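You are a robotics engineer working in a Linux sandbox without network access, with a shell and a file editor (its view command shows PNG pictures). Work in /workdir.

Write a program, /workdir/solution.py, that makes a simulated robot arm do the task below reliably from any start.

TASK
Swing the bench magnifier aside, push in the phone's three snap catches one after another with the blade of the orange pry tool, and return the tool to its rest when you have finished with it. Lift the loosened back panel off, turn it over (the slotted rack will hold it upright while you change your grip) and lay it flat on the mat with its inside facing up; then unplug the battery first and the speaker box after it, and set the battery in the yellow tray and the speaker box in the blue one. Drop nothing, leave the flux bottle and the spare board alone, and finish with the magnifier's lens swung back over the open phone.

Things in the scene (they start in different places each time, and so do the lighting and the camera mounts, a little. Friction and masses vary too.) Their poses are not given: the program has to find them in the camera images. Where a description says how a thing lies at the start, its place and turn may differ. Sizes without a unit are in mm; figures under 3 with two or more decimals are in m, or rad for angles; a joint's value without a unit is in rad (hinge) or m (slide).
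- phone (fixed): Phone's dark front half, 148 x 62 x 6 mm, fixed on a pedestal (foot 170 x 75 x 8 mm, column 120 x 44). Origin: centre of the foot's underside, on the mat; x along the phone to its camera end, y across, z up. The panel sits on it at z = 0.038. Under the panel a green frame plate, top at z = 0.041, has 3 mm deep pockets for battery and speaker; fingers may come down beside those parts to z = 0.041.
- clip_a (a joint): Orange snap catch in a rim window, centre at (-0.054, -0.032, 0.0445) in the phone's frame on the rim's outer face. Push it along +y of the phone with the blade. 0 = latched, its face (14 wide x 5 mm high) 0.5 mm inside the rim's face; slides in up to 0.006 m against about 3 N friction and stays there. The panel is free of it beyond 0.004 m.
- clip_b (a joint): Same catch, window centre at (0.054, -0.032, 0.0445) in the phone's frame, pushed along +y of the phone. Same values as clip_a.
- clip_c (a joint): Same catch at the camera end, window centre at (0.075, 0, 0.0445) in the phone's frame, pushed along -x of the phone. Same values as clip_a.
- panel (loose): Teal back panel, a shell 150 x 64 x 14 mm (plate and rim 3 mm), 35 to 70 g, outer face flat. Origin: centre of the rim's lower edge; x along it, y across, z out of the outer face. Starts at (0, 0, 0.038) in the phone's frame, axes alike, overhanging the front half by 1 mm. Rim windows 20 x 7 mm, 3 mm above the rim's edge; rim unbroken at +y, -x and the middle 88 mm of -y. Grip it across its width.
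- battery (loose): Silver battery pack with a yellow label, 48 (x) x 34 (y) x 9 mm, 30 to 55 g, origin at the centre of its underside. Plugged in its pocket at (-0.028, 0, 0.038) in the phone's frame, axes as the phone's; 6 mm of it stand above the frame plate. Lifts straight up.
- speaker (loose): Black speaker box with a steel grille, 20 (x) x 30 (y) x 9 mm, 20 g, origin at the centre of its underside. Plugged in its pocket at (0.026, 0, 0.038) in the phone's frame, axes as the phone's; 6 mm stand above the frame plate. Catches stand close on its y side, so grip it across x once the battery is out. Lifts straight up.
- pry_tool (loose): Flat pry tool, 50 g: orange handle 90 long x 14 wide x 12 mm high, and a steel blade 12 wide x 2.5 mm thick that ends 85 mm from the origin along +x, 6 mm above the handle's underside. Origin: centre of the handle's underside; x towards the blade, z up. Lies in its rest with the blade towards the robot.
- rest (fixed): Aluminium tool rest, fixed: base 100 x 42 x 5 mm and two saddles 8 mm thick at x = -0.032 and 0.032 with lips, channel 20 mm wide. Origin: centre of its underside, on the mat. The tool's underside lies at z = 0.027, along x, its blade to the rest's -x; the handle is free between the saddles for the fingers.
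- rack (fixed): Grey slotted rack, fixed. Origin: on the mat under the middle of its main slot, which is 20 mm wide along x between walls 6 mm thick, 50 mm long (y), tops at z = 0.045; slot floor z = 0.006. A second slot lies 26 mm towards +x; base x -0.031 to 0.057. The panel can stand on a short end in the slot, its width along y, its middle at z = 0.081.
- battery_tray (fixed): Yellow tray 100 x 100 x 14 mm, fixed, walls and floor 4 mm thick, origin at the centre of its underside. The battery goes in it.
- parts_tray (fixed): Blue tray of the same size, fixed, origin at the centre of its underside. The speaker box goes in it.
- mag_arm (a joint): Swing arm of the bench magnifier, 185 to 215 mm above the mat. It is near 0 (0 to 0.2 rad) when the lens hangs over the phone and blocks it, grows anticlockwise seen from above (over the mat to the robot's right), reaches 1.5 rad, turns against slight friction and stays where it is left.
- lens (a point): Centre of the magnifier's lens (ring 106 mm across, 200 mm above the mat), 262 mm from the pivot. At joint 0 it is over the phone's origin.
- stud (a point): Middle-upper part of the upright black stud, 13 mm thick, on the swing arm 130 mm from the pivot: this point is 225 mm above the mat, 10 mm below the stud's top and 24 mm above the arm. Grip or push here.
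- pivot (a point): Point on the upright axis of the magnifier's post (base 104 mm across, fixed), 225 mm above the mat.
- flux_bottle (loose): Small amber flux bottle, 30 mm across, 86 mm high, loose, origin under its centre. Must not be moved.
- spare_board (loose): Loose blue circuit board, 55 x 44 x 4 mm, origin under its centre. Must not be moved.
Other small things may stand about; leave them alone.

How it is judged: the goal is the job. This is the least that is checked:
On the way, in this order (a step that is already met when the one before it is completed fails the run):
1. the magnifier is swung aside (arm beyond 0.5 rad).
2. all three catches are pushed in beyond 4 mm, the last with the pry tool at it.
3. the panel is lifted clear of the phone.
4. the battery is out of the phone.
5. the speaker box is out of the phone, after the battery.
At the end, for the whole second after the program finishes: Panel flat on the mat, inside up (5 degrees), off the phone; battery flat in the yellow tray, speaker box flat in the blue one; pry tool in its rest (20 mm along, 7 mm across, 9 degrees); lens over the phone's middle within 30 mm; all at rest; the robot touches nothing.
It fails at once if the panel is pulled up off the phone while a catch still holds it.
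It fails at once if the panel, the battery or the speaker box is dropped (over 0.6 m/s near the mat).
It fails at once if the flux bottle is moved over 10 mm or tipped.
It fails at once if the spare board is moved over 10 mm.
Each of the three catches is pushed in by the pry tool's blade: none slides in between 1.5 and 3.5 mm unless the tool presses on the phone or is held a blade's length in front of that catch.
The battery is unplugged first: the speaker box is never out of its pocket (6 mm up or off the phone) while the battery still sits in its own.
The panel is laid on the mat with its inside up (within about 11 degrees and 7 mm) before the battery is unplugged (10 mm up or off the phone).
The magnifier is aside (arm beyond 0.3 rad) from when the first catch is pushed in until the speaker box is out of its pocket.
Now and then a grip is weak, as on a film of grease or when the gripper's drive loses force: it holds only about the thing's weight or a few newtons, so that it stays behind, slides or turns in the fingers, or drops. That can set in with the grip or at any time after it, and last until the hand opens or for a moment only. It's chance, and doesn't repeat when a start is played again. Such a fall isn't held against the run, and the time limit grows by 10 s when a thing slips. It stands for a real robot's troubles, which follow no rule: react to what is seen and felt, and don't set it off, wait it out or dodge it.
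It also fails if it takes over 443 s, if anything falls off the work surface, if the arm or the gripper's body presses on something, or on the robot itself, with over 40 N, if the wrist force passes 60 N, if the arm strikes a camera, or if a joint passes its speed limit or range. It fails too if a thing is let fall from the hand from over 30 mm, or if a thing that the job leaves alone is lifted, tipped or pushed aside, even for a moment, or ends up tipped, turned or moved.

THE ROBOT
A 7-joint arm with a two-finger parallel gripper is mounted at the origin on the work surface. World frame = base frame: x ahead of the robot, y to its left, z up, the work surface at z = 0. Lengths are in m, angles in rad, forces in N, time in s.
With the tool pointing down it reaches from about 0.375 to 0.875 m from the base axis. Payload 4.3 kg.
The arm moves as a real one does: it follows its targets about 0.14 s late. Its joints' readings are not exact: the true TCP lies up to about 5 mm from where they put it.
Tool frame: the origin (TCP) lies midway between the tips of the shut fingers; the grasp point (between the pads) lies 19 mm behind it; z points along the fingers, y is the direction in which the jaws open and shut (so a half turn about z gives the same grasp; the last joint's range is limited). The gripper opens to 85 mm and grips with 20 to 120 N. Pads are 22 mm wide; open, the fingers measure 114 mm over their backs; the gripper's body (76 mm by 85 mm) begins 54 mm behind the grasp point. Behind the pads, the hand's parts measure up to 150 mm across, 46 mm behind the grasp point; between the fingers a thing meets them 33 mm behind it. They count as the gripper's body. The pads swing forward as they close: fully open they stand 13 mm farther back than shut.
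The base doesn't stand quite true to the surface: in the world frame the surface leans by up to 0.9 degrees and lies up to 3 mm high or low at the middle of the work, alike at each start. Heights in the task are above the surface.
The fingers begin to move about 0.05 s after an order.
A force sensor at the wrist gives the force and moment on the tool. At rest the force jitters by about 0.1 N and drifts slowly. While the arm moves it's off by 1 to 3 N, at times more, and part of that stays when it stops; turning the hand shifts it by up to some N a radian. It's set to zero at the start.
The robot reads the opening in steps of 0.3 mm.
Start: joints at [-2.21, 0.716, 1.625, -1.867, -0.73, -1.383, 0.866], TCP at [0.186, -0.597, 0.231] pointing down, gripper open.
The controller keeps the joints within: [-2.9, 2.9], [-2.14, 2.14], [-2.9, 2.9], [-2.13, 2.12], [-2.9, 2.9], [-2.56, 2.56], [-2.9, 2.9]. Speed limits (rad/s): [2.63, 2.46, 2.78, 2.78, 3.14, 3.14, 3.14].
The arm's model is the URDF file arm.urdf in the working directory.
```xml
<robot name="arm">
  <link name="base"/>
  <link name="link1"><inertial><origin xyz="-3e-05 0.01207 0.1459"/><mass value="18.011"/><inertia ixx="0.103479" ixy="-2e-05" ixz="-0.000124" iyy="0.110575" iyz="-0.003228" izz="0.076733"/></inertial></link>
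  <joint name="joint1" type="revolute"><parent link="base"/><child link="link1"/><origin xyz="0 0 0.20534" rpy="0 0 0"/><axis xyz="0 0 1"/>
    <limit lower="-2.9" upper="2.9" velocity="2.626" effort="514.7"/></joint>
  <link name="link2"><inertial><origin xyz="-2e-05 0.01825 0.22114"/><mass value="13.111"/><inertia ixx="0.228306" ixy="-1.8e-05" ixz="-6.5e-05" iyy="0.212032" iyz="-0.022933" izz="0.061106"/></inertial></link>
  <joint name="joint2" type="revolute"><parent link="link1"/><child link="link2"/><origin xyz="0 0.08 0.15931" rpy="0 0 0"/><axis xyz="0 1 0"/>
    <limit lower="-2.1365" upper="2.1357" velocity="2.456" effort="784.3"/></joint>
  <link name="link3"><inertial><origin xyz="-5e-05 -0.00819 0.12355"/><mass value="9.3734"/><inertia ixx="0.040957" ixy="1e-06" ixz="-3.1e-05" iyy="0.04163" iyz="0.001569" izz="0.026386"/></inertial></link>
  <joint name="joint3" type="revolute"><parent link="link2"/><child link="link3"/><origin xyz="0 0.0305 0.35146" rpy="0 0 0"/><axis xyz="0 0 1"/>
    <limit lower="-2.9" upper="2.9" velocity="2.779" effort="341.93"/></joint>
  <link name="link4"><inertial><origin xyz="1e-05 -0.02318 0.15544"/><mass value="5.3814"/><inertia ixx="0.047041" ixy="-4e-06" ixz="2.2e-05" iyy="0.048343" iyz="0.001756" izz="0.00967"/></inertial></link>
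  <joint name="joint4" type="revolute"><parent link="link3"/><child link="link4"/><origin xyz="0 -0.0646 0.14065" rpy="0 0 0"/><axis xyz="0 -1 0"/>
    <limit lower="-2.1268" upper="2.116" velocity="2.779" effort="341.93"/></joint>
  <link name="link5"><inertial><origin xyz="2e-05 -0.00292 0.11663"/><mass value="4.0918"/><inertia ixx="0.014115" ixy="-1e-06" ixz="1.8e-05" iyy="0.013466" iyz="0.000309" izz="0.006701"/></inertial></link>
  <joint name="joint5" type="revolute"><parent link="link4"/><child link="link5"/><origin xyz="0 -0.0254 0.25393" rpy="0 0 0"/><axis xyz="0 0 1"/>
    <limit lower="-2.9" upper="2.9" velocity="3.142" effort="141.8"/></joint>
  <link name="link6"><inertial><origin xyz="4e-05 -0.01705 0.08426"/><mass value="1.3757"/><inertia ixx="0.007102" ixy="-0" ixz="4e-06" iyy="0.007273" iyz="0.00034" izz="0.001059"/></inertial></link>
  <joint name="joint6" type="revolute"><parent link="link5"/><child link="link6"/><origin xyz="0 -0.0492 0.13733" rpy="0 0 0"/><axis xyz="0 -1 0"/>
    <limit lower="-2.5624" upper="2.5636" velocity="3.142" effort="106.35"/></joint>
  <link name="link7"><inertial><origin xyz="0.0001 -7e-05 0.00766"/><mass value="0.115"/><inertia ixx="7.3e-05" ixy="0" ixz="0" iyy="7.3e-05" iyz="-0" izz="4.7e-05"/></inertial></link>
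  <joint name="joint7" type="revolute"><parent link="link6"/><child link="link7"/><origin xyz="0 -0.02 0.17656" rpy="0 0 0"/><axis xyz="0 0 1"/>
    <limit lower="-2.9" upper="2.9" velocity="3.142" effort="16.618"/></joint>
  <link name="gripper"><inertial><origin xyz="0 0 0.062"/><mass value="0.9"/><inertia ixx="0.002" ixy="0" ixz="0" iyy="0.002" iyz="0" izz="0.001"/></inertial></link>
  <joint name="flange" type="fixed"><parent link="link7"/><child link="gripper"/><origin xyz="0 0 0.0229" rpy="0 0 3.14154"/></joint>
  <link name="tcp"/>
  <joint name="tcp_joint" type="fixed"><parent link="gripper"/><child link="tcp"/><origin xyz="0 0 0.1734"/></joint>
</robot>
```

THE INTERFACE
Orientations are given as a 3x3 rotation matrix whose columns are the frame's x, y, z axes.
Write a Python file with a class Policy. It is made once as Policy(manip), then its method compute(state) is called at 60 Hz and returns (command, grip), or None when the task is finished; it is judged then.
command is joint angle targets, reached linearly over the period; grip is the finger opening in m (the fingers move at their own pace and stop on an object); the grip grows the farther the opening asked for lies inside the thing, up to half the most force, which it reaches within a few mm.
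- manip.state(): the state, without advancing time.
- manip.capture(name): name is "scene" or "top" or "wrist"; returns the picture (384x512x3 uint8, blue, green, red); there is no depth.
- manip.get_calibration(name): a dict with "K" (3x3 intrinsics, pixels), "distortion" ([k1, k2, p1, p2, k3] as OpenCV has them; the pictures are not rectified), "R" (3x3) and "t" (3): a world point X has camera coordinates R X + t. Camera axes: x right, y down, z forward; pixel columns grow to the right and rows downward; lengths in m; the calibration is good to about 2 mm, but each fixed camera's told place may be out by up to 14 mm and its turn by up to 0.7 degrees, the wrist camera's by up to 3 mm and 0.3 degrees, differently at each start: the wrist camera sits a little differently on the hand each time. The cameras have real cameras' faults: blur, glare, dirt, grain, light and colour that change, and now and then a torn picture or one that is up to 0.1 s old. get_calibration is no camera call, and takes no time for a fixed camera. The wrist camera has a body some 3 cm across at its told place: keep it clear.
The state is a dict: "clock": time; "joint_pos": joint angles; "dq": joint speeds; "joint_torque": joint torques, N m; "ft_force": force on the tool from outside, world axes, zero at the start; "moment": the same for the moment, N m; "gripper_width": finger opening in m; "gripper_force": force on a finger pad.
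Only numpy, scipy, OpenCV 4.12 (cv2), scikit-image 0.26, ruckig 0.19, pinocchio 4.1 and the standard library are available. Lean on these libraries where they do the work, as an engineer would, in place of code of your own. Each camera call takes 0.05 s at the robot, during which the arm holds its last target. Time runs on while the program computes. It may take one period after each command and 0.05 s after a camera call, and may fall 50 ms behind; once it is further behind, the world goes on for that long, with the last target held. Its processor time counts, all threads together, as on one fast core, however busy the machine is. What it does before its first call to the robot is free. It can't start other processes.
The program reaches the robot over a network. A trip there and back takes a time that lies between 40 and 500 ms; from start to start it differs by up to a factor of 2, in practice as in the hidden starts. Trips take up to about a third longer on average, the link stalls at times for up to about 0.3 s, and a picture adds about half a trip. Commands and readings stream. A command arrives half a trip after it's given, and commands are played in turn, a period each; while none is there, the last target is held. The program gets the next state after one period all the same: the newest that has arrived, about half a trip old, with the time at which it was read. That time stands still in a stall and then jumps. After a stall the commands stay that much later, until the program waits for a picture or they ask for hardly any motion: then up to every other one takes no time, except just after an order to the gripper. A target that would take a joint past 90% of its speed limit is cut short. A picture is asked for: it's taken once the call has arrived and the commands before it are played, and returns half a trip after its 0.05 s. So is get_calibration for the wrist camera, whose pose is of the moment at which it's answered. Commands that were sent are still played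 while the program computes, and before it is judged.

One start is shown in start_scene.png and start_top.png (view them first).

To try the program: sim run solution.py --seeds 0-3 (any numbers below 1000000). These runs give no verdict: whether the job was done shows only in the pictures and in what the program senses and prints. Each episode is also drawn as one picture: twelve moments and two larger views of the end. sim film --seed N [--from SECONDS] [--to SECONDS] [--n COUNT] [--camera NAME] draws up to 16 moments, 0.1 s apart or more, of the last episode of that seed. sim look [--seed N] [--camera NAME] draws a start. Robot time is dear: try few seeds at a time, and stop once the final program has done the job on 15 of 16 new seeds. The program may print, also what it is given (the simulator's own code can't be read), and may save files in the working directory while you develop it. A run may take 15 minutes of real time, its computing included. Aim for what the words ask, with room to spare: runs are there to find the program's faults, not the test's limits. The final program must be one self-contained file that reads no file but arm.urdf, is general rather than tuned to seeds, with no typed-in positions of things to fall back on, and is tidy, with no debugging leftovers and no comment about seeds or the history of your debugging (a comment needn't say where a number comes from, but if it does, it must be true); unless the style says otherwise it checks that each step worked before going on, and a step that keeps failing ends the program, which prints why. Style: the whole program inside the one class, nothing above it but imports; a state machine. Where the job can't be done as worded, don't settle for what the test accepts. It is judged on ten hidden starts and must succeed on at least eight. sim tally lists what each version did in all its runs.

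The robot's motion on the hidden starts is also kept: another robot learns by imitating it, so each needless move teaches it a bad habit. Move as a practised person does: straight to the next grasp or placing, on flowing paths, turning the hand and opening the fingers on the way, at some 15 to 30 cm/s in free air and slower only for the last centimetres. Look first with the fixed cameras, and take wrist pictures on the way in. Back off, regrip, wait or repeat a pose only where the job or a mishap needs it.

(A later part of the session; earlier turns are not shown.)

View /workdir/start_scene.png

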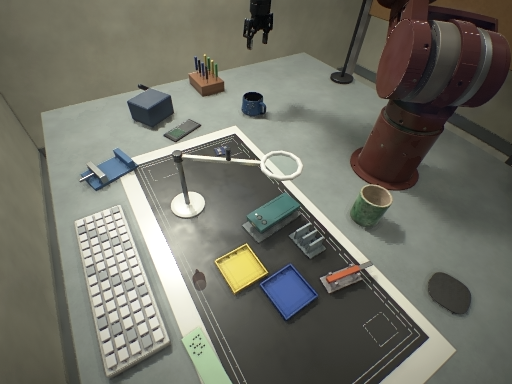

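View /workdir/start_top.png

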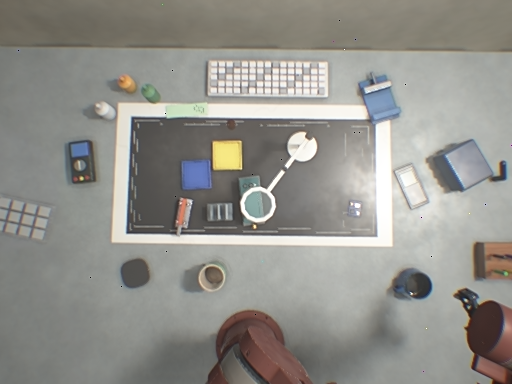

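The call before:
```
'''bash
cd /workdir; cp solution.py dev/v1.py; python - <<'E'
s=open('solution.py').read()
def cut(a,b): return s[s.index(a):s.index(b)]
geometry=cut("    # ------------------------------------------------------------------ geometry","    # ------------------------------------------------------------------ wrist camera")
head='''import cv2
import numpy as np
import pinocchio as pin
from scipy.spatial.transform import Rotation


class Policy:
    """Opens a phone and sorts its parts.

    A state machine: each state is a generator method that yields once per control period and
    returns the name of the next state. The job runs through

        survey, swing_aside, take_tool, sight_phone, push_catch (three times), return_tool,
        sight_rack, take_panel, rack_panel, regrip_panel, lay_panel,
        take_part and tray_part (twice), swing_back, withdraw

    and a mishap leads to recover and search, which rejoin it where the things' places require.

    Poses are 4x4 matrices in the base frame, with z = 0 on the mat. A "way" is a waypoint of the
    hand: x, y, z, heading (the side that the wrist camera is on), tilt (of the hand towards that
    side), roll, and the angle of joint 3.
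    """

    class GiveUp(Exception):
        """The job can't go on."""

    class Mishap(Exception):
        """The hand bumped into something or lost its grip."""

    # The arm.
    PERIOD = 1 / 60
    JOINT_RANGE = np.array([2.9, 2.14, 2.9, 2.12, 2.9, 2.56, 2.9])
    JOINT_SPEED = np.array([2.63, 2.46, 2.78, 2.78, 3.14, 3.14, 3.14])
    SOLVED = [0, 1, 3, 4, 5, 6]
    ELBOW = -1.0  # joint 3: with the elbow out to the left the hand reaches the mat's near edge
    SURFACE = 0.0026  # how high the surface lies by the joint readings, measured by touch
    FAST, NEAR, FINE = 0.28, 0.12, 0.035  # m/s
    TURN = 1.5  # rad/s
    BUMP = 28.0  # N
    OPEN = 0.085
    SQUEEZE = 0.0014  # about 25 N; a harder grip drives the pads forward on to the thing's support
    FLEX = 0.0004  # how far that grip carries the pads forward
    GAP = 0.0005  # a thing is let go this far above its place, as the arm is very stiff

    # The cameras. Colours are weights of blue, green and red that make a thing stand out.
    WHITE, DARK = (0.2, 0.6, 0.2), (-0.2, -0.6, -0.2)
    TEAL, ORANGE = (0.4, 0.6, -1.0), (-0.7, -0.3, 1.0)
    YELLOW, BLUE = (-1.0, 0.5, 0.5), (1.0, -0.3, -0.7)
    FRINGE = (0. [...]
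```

```text
seed 3: ran (179.51 s, 2.76 s of it while the program computed)
  peaks : {'wrist_N': 18.61, 'joint_speed': 0.62}
  printed:
    0.0 -> survey
       fit hand q=0.95 at [ 0.4  0.7 -0.8] d [ 0.4  0.7 -0.8] [ 0.  -0.1 -0.1] [0.3]
       fit hand q=0.95 at [ 0.4  0.7 -0.8] d [-0. -0.  0.] [-0. -0. -0.] [0.3]
    0.0 -> swing_aside
       fit magnifier q=0.85 at [ 667.5 -253.5   -0. ] d [-0.3 -1.1 -0. ] [-0.  -0.   0.5] [-0.3 -0.1 -0.3 -0.2]
       fit phone q=0.64 at [490.4 -59.7  -0. ] d [-0.1  0.8 -0. ] [-0.   0.  -3.2] [-0.8]
       fit magnifier q=0.75 at [ 6.692e+02 -2.553e+02 -1.000e-01] d [ 0.1 -0.3 -0.1] [-0.  -0.  -0.2] [-0.2 -0.9 -0.3 -0.1]
    10.2 -> take_tool
       fit tool q=0.98 at [431.2 239.9  27. ] d [-0.1  0.6 -0. ] [-0.   0.   1.2] [0.1]
    16.3 -> sight_phone
       fit phone q=0.94 at [ 4.908e+02 -6.320e+01 -1.000e-01] d [ 0.5  0.6 -0.1] [ 0.  -0.   0.4] [-0.5]
       fit tool q=0.98 at [488.8  12.1 101.2] d [ 0.  -0.3  0. ] [-0.  -0.  -0.2] [-0.5]
    19.1 -> push_catch
    23.3 -> push_catch
    27.7 s: catch 2 didn't go in
    27.7 -> return_tool
       fit tool q=0.93 at [430.9 240.2  62.1] d [ 0.  -0.3  0. ] [-0. -0. -0.] [-0.4]
    32.9 -> search
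       fit tool q=1.00 at [432.3 241.2  27. ] d [-0.8 -1.5  0. ] [-0. -0.  0.] [-0.3]
       fit tool q=0.99 at [432.7 240.3  26. ] d [-0.  -1.2 -1. ] [-1.3  0.3 -0. ] [-0.1]
       fit tool q=0.98 at [432.7 240.2  27. ] d [-0.1  0.1 -0. ] [0. 0. 0.] [-0.3]
    36.8 -> take_tool
    38.6 -> sight_phone
       fit phone q=0.94 at [ 4.912e+02 -6.310e+01 -1.000e-01] d [ 0.4  0.1 -0.1] [ 0. -0. -0.] [-0.4]
       fit tool q=0.88 at [488.3   9.9 101. ] d [ 0.4 -0.3  0.1] [-0.  -0.  -0.2] [-0.5]
       fit tool q=0.95 at [488.3  11.5 100.4] d [ 1.9 -0.3 -0.4] [-0.   0.4 -0.1] [-0.4]
       fit tool q=0.95 at [488.2  12.7 100.5] d [ 1.4 -0.3 -0.5] [-0.  -0.6 -0.2] [-0.4]
       fit tool q=0.95 at [488.3  11.8 100. ] d [ 0.3 -0.4 -0.9] [-0.   0.3 -0.1] [-0.4]
    41.5 -> push_catch
    45.5 -> push_catch
    50.1 -> return_tool
       fit tool q=0.87 at [431.3 239.6  62.2] d [ 0.5 -0.4  0.1] [-0.  -0.   0.1] [-0.8]
       fit tool q=0.95 at [430.  240.   61.6] d [ 1.8 -0.5 -0.5] [-0.  -0.5  0.2] [-0.7]
       fit tool q=0.95 at [429.1 240.3  60.4] d [ 0.8 -0.6  0.3] [-0.  -0.7  0.2] [-0.6]
       fit tool q=0.93 at [429.9 239.9  62.4] d [ 0.1 -0.4  0.1] [-0.  -2.1  0.1] [-0.7]
    55.0 -> sight_rack
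       fit rack q=0.86 at [ 5.745e+02  8.370e+01 -1.000e-01] d [-0.6  0.8 -0.1] [ 0.  -0.   0.4] [-0.2 -0.1 -0.2 -0.4]
    57.4 -> take_panel
    59.6 -> rack_panel
       fit panel q=0.70 at [574.7  78.3 147.3] d [-0.1  0.4  0.4] [-0.  -0.1  0.1] [-0.1]
       fit panel q=0.65 at [574.8  77.8 147.5] d [0.1 0.4 0.8] [-0.   0.2  0.1] [-0.1]
       fit panel q=0.49 at [573.7  96.5 150.9] d [ 2.9  0.3 -1.3] [-0.  -1.5  0.1] [-0.]
       fit panel q=0.49 at [573.6  96.8 151.1] d [3.3 0.4 1.2] [-0.   0.1  0.1] [0.1]
       fit standing q=0.76 at [575.7  70.8   6.1] d [ 0.1 -0.3 -0. ] [ 0.5 -0.3 -0. ] [0.]
    65.6 -> regrip_panel
    68.0 -> lay_panel
       fit panel q=0.72 at [675.  -26.6  55.2] d [ 0.2 -0.   0.1] [0.  0.1 0.1] [-0.3]
       fit panel q=0.99 at [676.  -28.1  54.7] d [1.9 0.  0.6] [-0.   0.6  0.1] [0.]
       fit panel q=1.00 at [676.1 -28.3  54.9] d [-0.7 -0.   0.4] [-0.   0.5  0.2] [-0.1]
       fit panel q=0.99 at [675.9 -27.8  54.9] d [ 1.7 -0.   0.4] [-0.  -0.8  0.1] [0.1]
    71.7 s: the panel shifted in the fingers
       fit panel q=0.86 at [673.9 -26.4  14.1] d [-0.9  0.2 -0.1] [-0. -0. -0.] [0.6]
    78.8 -> take_part
    86.9 -> tray_part
       fit battery q=0.65 at [637.8 214.8  39.3] d [ 0.5 -0.1 -0.1] [0. 0. 0.] [0.9 0.1]
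       fit battery q=0.81 at [638.8 214.8  40.8] d [1.5 0.  1.4] [0.  0.6 0. ] [ 1.  -0.3]
       fit battery q=0.70 at [638.1 214.5  44.1] d [ 0.5 -0.3  0.4] [ 0.  -0.8  0. ] [0.1 0.1]
       fit battery q=0.69 at [639.8 214.8  42.2] d [ 0.5 -0.   0.9] [ 0.  -0.3  0. ] [ 0.9 -0.4]
    90.1 s: the battery shifted in the fingers
       fit yellow tray q=0.88 at [6.374e+02 2.160e+02 1.000e-01] d [-1.8  1.4  0.1] [ 0.  -0.  -1.5] [0.6]
    95.8 -> search
       fit battery q=0.15 at [457.3 -68.7  38. ] d [-6.  -4.3  0. ] [-0.   0.   2.3] [0. 0.]
       fit battery q=0.73 at [635.4 216.3   2.4] d [-1.  -1.4  0.4] [ 1.3  2.4 -0. ] [ 0.6 -0.5]
       fit battery q=0.72 at [635.4 216.3   2.3] d [-0.9 -1.4  0.3] [ 1.2  2.1 -0. ] [ 0.6 -0.5]
       fit battery q=0.70 at [635.4 216.3   2.4] d [-1.1  1.4  0.4] [1.4 2.3 9.4] [ 0.6 -0.5]
       fit battery q=0.80 at [635.4 216.4   2.5] d [-1.1  1.5  0.5] [1.6 2.1 9.5] [ 0.6 -0.5]
       fit battery q=0.70 at [635.4 216.3   2.3] d [-1.2 -1.3  0.3] [ 1.1  2.1 -9.4] [ 0.6 -0.5]
       fit battery q=0.73 at [635.4 216.2   2.4] d [-1.2 -1.3  0.4] [ 1.1  2.1 -9.5] [ 0.6 -0.5]
       fit battery q=0.48 at [636.1 225.4  40. ] d [-1.7 -0.1 -0. ] [ 1.2  1.8 -2.8] [-0.1  0. ]
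       fit battery q=0.48 at [636.1 225.4  40. ] d [-1.7 -0.1  0. ] [ 1.2  1.9 -2.7] [-0.1  0. ]
       fit battery q=0.48 at [635.9 225.4  40.1] d [1.7 0.3 0.1] [-0.9 -2.   1.9] [-0.1  0. ]
       fit battery q=0.48 at [636.  225.4  40. ] d [1.7 0.3 0. ] [-0.9 -2.   1.9] [-0.1  0. ]
       fit battery q=0.44 at [663.8 186.   24.8] d [  0.4  -1.8 -15.2] [ 0.3  1.9 -0.1] [ 0.2 -0.3]
       fit battery q=0.44 at [663.9 186.1  24.5] d [  0.6  -1.7 -15.5] [0.7 0.9 0.1] [ 0.2 -0.3]
       fit battery q=0.71 at [636.9 216.7   7.4] d [1.3 0.4 4.9] [ 5.3  2.4 -0.3] [ 0.7 -0.5]
       fit battery q=0.71 at [636.4 215.8   4. ] d [-0.5 -0.9  0. ] [0.  0.  0.2] [ 0.7 -0.4]
    100.2 -> take_part
    102.8 -> tray_part
       fit speaker q=0.50 at [588.7 331.1  39. ] d [-0.3 -0.5  0.2] [ 0. -0. -0.] [ 0.  -0.2]
       fit speaker q=0.80 at [588.7 331.4  41.4] d [-0.3 -0.2  2.5] [0.  0.1 0. ] [-0.  -0.2]
       fit speaker q=0.78 at [588.8 332.2  42.1] d [-0.2 -0.   1.3] [-0.  -0.2 -0. ] [-0.1  0. ]
       fit speaker q=0.76 at [588.8 331.4  41.6] d [-0.3 -0.1  0.7] [-0.  0.  0.] [-0.  -0.2]
    106.2 s: the speaker shifted in the fingers
       fit blue tray q=0.93 at [589.6 329.5  -0. ] d [ 0.6 -0.5 -0. ] [-0.  -0.   1.8] [-0.]
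    111.2 -> search
       fit speaker q=0.00 at [517.2 -62.1  38. ] d [0. 0. 0.] [ 0.  0. -0.] [0. 0.]
       fit speaker q=0.61 at [587.7 328.8  21.3] d [ 0.9  0.6 19.3] [-1.   8.1 -0.5] [-0.1  0.5]
       fit speaker q=0.58 at [587.9 328.9  20.2] d [ 1.1  0.6 18.2] [-0.8  7.  -1.1] [-0.1  0.5]
       fit speaker q=0.59 at [589.6 328.4   5.3] d [-0.2  0.2  3.3] [  0.   -3.8 -12.8] [-0.1  0.2]
       fit speaker q=0.62 at [587.9 328.9  18.9] d [-1.6  1.2 16.9] [  0.6   6.8 -12.9] [-0.1  0.5]
       fit speaker q=0.60 at [588.8 328.6  11. ] d [1.1 3.7 9. ] [-0.2  0.9 12.2] [-0.1  0.3]
       fit speaker q=0.72 at [587.6 328.8  21.3] d [-0.1  3.6 19.3] [-2.8  8.6 12.1] [-0.1  0.5]
       fit speaker q=0.84 at [587.9 330.7  39.8] d [-1.9 -0.5 -0.2] [-0.5  8.2 -2.2] [-0.2  0.2]
       fit speaker q=0.78 at [588.  330.7  40.3] d [-1.8 -0.5  0.3] [-0.5  7.5 -2.5] [-0.2  0.2]
       fit speaker q=0.74 at [588.4 330.7  40.4] d [-1.2 -0.8  0.4] [-1.8  6.4 10.7] [-0.3  0.2]
       fit speaker q=0.72 at [588.3 330.7  40.3] d [-1.3 -0.9  0.3] [-1.8  6.6 11. ] [-0.3  0.2]
       fit speaker q=0.63 at [590.  330.6  37.8] d [ 0.  -0.7 -2.2] [-0.6 -2.4 -9.8] [-0.2  0.1]
       fit speaker q=0.69 at [587.8 330.7  40.7] d [-2.   0.1  0.7] [  1.1   8.  -15.9] [-0.1  0.2]
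       fit speaker q=0.72 at [587.  330.9  30.8] d [ 0.3 -1.7 -9.1] [1.  9.6 1.5] [-0.4  0.2]
       fit speaker q=0.58 at [589.6 332.   38. ] d [ 2.6  1.  -0. ] [ 0.   0.  -4.7] [-0.4 -0.1]
    115.5 -> take_part
    124.6 -> recover
    124.6 s: the fingers got no grip on the speaker
    124.6 -> search
       fit speaker q=0.00 at [517.2 -62.1  38. ] d [0. 0. 0.] [ 0.  0. -0.] [0. 0.]
       fit speaker q=0.54 at [589.9 329.3   8.9] d [2.2 1.5 6.9] [0.3 0.2 1.2] [-0.2  0.3]
       fit speaker q=0.54 at [589.8 329.6   9.5] d [2.1 1.8 7.5] [1.7 0.7 0.9] [-0.1  0.3]
       fit speaker q=0.63 at [590.8 329.3   8.8] d [0.4 1.5 6.8] [ -0.4  -4.1 -10.3] [-0.1  0.3]
       fit speaker q=0.56 at [590.2 329.5   9.6] d [-0.1  1.8  7.6] [  0.8  -1.2 -12.3] [-0.1  0.3]
       fit speaker q=0.52 at [589.8 329.2   8.1] d [1.6 2.  6.1] [ 0.3  0.5 13.6] [-0.1  0.2]
       fit speaker q=0.54 at [589.8 329.4   9.3] d [1.5 2.2 7.3] [ 0.6  0.8 14.1] [-0.2  0.3]
       fit speaker q=0.76 at [588.6 332.5  39.8] d [-2.2 -1.2 -0.2] [ 2.4  9.1 -0.1] [-0.3  0.2]
       fit speaker q=0.78 at [588.6 332.5  39.9] d [-2.2 -1.2 -0.1] [ 2.3  8.9 -0.2] [-0.3  0.2]
       fit speaker q=0.66 at [590.2 332.1  36.7] d [-1.  -1.4 -3.3] [ 2.2  0.3 -9.7] [-0.3  0.1]
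       fit speaker q=0.71 at [588.5 332.3  40.6] d [-2.6 -0.8  0.6] [  3.    8.4 -13.8] [-0.2  0.2]
       fit speaker q=0.62 at [590.2 332.2  37.9] d [-0.2 -1.6 -2.1] [ 1.9  0.5 10. ] [-0.4  0.2]
       fit speaker q=0.68 at [589.3 332.3  38. ] d [-1.1 -1.8 -2. ] [ 0.7  6.2 10.2] [-0.4  0.2]
       fit speaker q=0.81 at [587.3 331.9  34.3] d [-0.3 -0.8 -5.7] [0.9 8.4 0.3] [-0.4  0.2]
       fit speaker q=0.52 at [589.5 332.1  38. ] d [ 2.2  0.2 -0. ] [ 0.   0.  -2.3] [-0.2  0. ]
    128.8 -> take_part
    137.8 -> recover
    137.8 s: the fingers got no grip on the speaker
    137.8 -> search
       fit speaker q=0.00 at [517.2 -62.1  38. ] d [0. 0. 0.] [ 0.  0. -0.] [0. 0.]
       fit speaker q=0.57 at [589.2 330.   12.3] d [ 1.4  2.7 10.3] [ 0.2  3.1 -0.1] [-0.2  0.3]
       fit speaker q=0.64 at [588.9 330.1  16.7] d [ 1.2  2.8 14.7] [-0.4  5.3 -0.5] [-0.2  0.4]
       fit speaker q=0.56 at [589.6 329.7   8. ] d [1.1 2.8 6. ] [ 0.5  0.4 13.1] [-0.1  0.2]
       fit speaker q=0.68 at [588.8 330.2  18.6] d [ 0.2  3.1 16.6] [-1.5  5.9 11.8] [-0.2  0.5]
       fit speaker q=0.65 at [590.5 329.9  10.7] d [0.5 2.6 8.7] [ 0.2 -4.  -8.9] [-0.1  0.3]
       fit speaker q=0.58 at [589.6 330.1  14. ] d [-0.3  3.1 12. ] [  0.5   1.5 -12. ] [-0.2  0.4]
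       fit speaker q=0.82 at [588.4 332.   37.2] d [-2.4 -1.1 -2.8] [-0.2  8.5 -2.6] [-0.3  0.2]
       fit speaker q=0.80 at [588.4 332.   37.4] d [-2.4 -1.1 -2.6] [-0.3  8.5 -2.6] [-0.3  0.2]
       fit speaker q=0.73 at [588.5 332.1  37.7] d [-2.  -1.6 -2.3] [-1.3  8.3 10.8] [-0.3  0.2]
       fit speaker q=0.73 at [588.5 332.1  37.5] d [-2.  -1.7 -2.5] [-1.4  8.5 10.8] [-0.3  0.2]
       fit speaker q=0.66 at [590.5 332.   36.6] d [-0.7 -1.1 -3.4] [-0.3 -1.8 -9.7] [-0.2  0.1]
       fit speaker q=0.63 at [588.5 331.9  37.8] d [-2.6 -0.5 -2.2] [  1.    7.5 -14.8] [-0.2  0.2]
       fit speaker q=0.76 at [587.1 331.6  31.1] d [-0.4 -0.4 -6.2] [2.6 9.1 2. ] [-0.4  0.2]
       fit speaker q=0.45 at [589.4 332.6  38. ] d [ 2.3  1.  -0. ] [ 0.   0.  -3.5] [-0.2 -0. ]
    142.2 -> take_part
    151.4 -> recover
    151.4 s: the fingers got no grip on the speaker
    151.4 -> search
       fit speaker q=0.00 at [517.2 -62.1  38. ] d [0. 0. 0.] [ 0.  0. -0.] [0. 0.]
       fit speaker q=0.60 at [589.6 329.7  12.2] d [ 2.1  2.7 10.2] [0.1 2.  0.2] [-0.2  0.3]
       fit speaker q=0.60 at [589.8 329.6  12.1] d [ 2.2  2.6 10.1] [-0.2  1.3 -0.5] [-0.2  0.3]
       fit speaker q=0.58 at [590.6 329.1   9.2] d [0.6 2.  7.2] [-0.9 -2.7 -5.6] [-0.1  0.3]
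       fit speaker q=0.62 at [589.8 329.7  13.9] d [ 0.   2.8 11.9] [ -0.    1.3 -12.7] [-0.1  0.4]
       fit speaker q=0.60 at [590.1 329.5   9.6] d [-1.2  2.3  7.6] [ 0.7  0.  13.8] [-0.1  0.3]
       fit speaker q=0.60 at [589.7 329.7  14.5] d [-1.6  2.4 12.5] [-0.8  2.2 14. ] [-0.1  0.4]
       fit speaker q=0.70 at [589.  331.5  36.8] d [-1.7 -1.4 -3.2] [-0.8  7.2 -0.5] [-0.3  0.2]
       fit speaker q=0.68 at [588.9 331.6  37. ] d [-1.8 -1.4 -3. ] [-0.7  7.5 -0.3] [-0.3  0.2]
       fit speaker q=0.64 at [590.7 331.6  36.1] d [-0.4 -1.3 -3.9] [ -0.7  -1.9 -10. ] [-0.3  0.1]
       fit speaker q=0.77 at [588.7 331.7  38.3] d [-2.2 -0.7 -1.7] [  1.2   8.2 -15.5] [-0.2  0.2]
       fit speaker q=0.65 at [590.3 331.7  38.1] d [-0.  -1.3 -1.9] [ 0.   0.5 10.5] [-0.3  0.1]
       fit speaker q=0.74 at [589.  331.7  38.1] d [-1.3 -1.6 -1.9] [-2.   8.  11.6] [-0.3  0.2]
       fit speaker q=0.75 at [587.4 331.8  34.3] d [-0.7  0.1 -4.2] [ 2.2  7.9 -0.3] [-0.4  0.2]
       fit speaker q=0.61 at [589.2 332.2  38. ] d [ 1.8  0.4 -0. ] [ 0.   0.  -0.9] [0.  0.1]
    155.6 -> take_part
    164.6 -> recover
    164.6 s: the fingers got no grip on the speaker
    164.6 -> search
       fit speaker q=0.00 at [517.2 -62.1  38. ] d [0. 0. 0.] [ 0.  0. -0.] [0. 0.]
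       fit speaker q=0.55 at [588.2 328.7  12.8] d [ 0.7  0.6 10.8] [-0.2  4.7 -0.4] [-0.1  0.3]
       fit speaker q=0.55 at [588.  328.8  17.6] d [ 0.5  0.8 15.6] [-1.3  6.1 -0.2] [-0.1  0.4]
       fit speaker q=0.61 at [589.7 328.3   7.1] d [ 2.2 -0.4  5.1] [ -0.6  -4.3 -11.3] [-0.1  0.2]
       fit speaker q=0.58 at [588.5 328.8  16.1] d [ 1.1  0.4 14.1] [  0.3   3.4 -11.2] [-0.1  0.4]
       fit speaker q=0.56 at [588.9 328.4   7.5] d [0.5 3.6 5.5] [ 0.5  0.5 13.3] [-0.1  0.2]
       fit speaker q=0.57 at [587.9 328.9  19.3] d [-0.6  3.8 17.3] [-2.1  6.7 12.8] [-0.1  0.5]
       fit speaker q=0.77 at [587.5 331.   39.5] d [ 0.  -0.  -0.5] [-0.2  9.4 -1.8] [-0.2  0.2]
       fit speaker q=0.76 at [587.6 331.1  40.2] d [0.1 0.1 0.2] [-0.   8.8 -1.3] [-0.2  0.2]
       fit speaker q=0.60 at [590.  331.2  38.2] d [-0.5  0.3 -1.8] [ 0.5 -2.4 -8.3] [-0.2  0.1]
       fit speaker q=0.74 at [587.8 331.   39.3] d [-2.6  0.8 -0.7] [  0.6   8.8 -14.7] [-0.2  0.2]
       fit speaker q=0.67 at [589.2 331.   40.4] d [-1.3 -0.3  0.4] [-0.9  0.6 10.4] [-0.3  0.2]
       fit speaker q=0.71 at [587.9 331.1  40.2] d [-2.5 -0.5  0.2] [-1.3  7.9 11.6] [-0.3  0.2]
       fit speaker q=0.79 at [587.  331.2  32.1] d [-1.2 -1.8 -7.8] [1.4 9.4 1.8] [-0.3  0.2]
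       fit speaker q=0.45 at [589.4 332.2  38. ] d [ 2.4  1.  -0. ] [ 0.   0.  -2.8] [-0.1 -0.1]
    168.8 -> take_part
    177.8 -> recover
    Stopped in state recover: the fingers got no grip on the speaker, 5 times
    ID d22dc5 END recover
1 run
seed 3 drawn, picture: /workdir/pics/film_38_3.png
```

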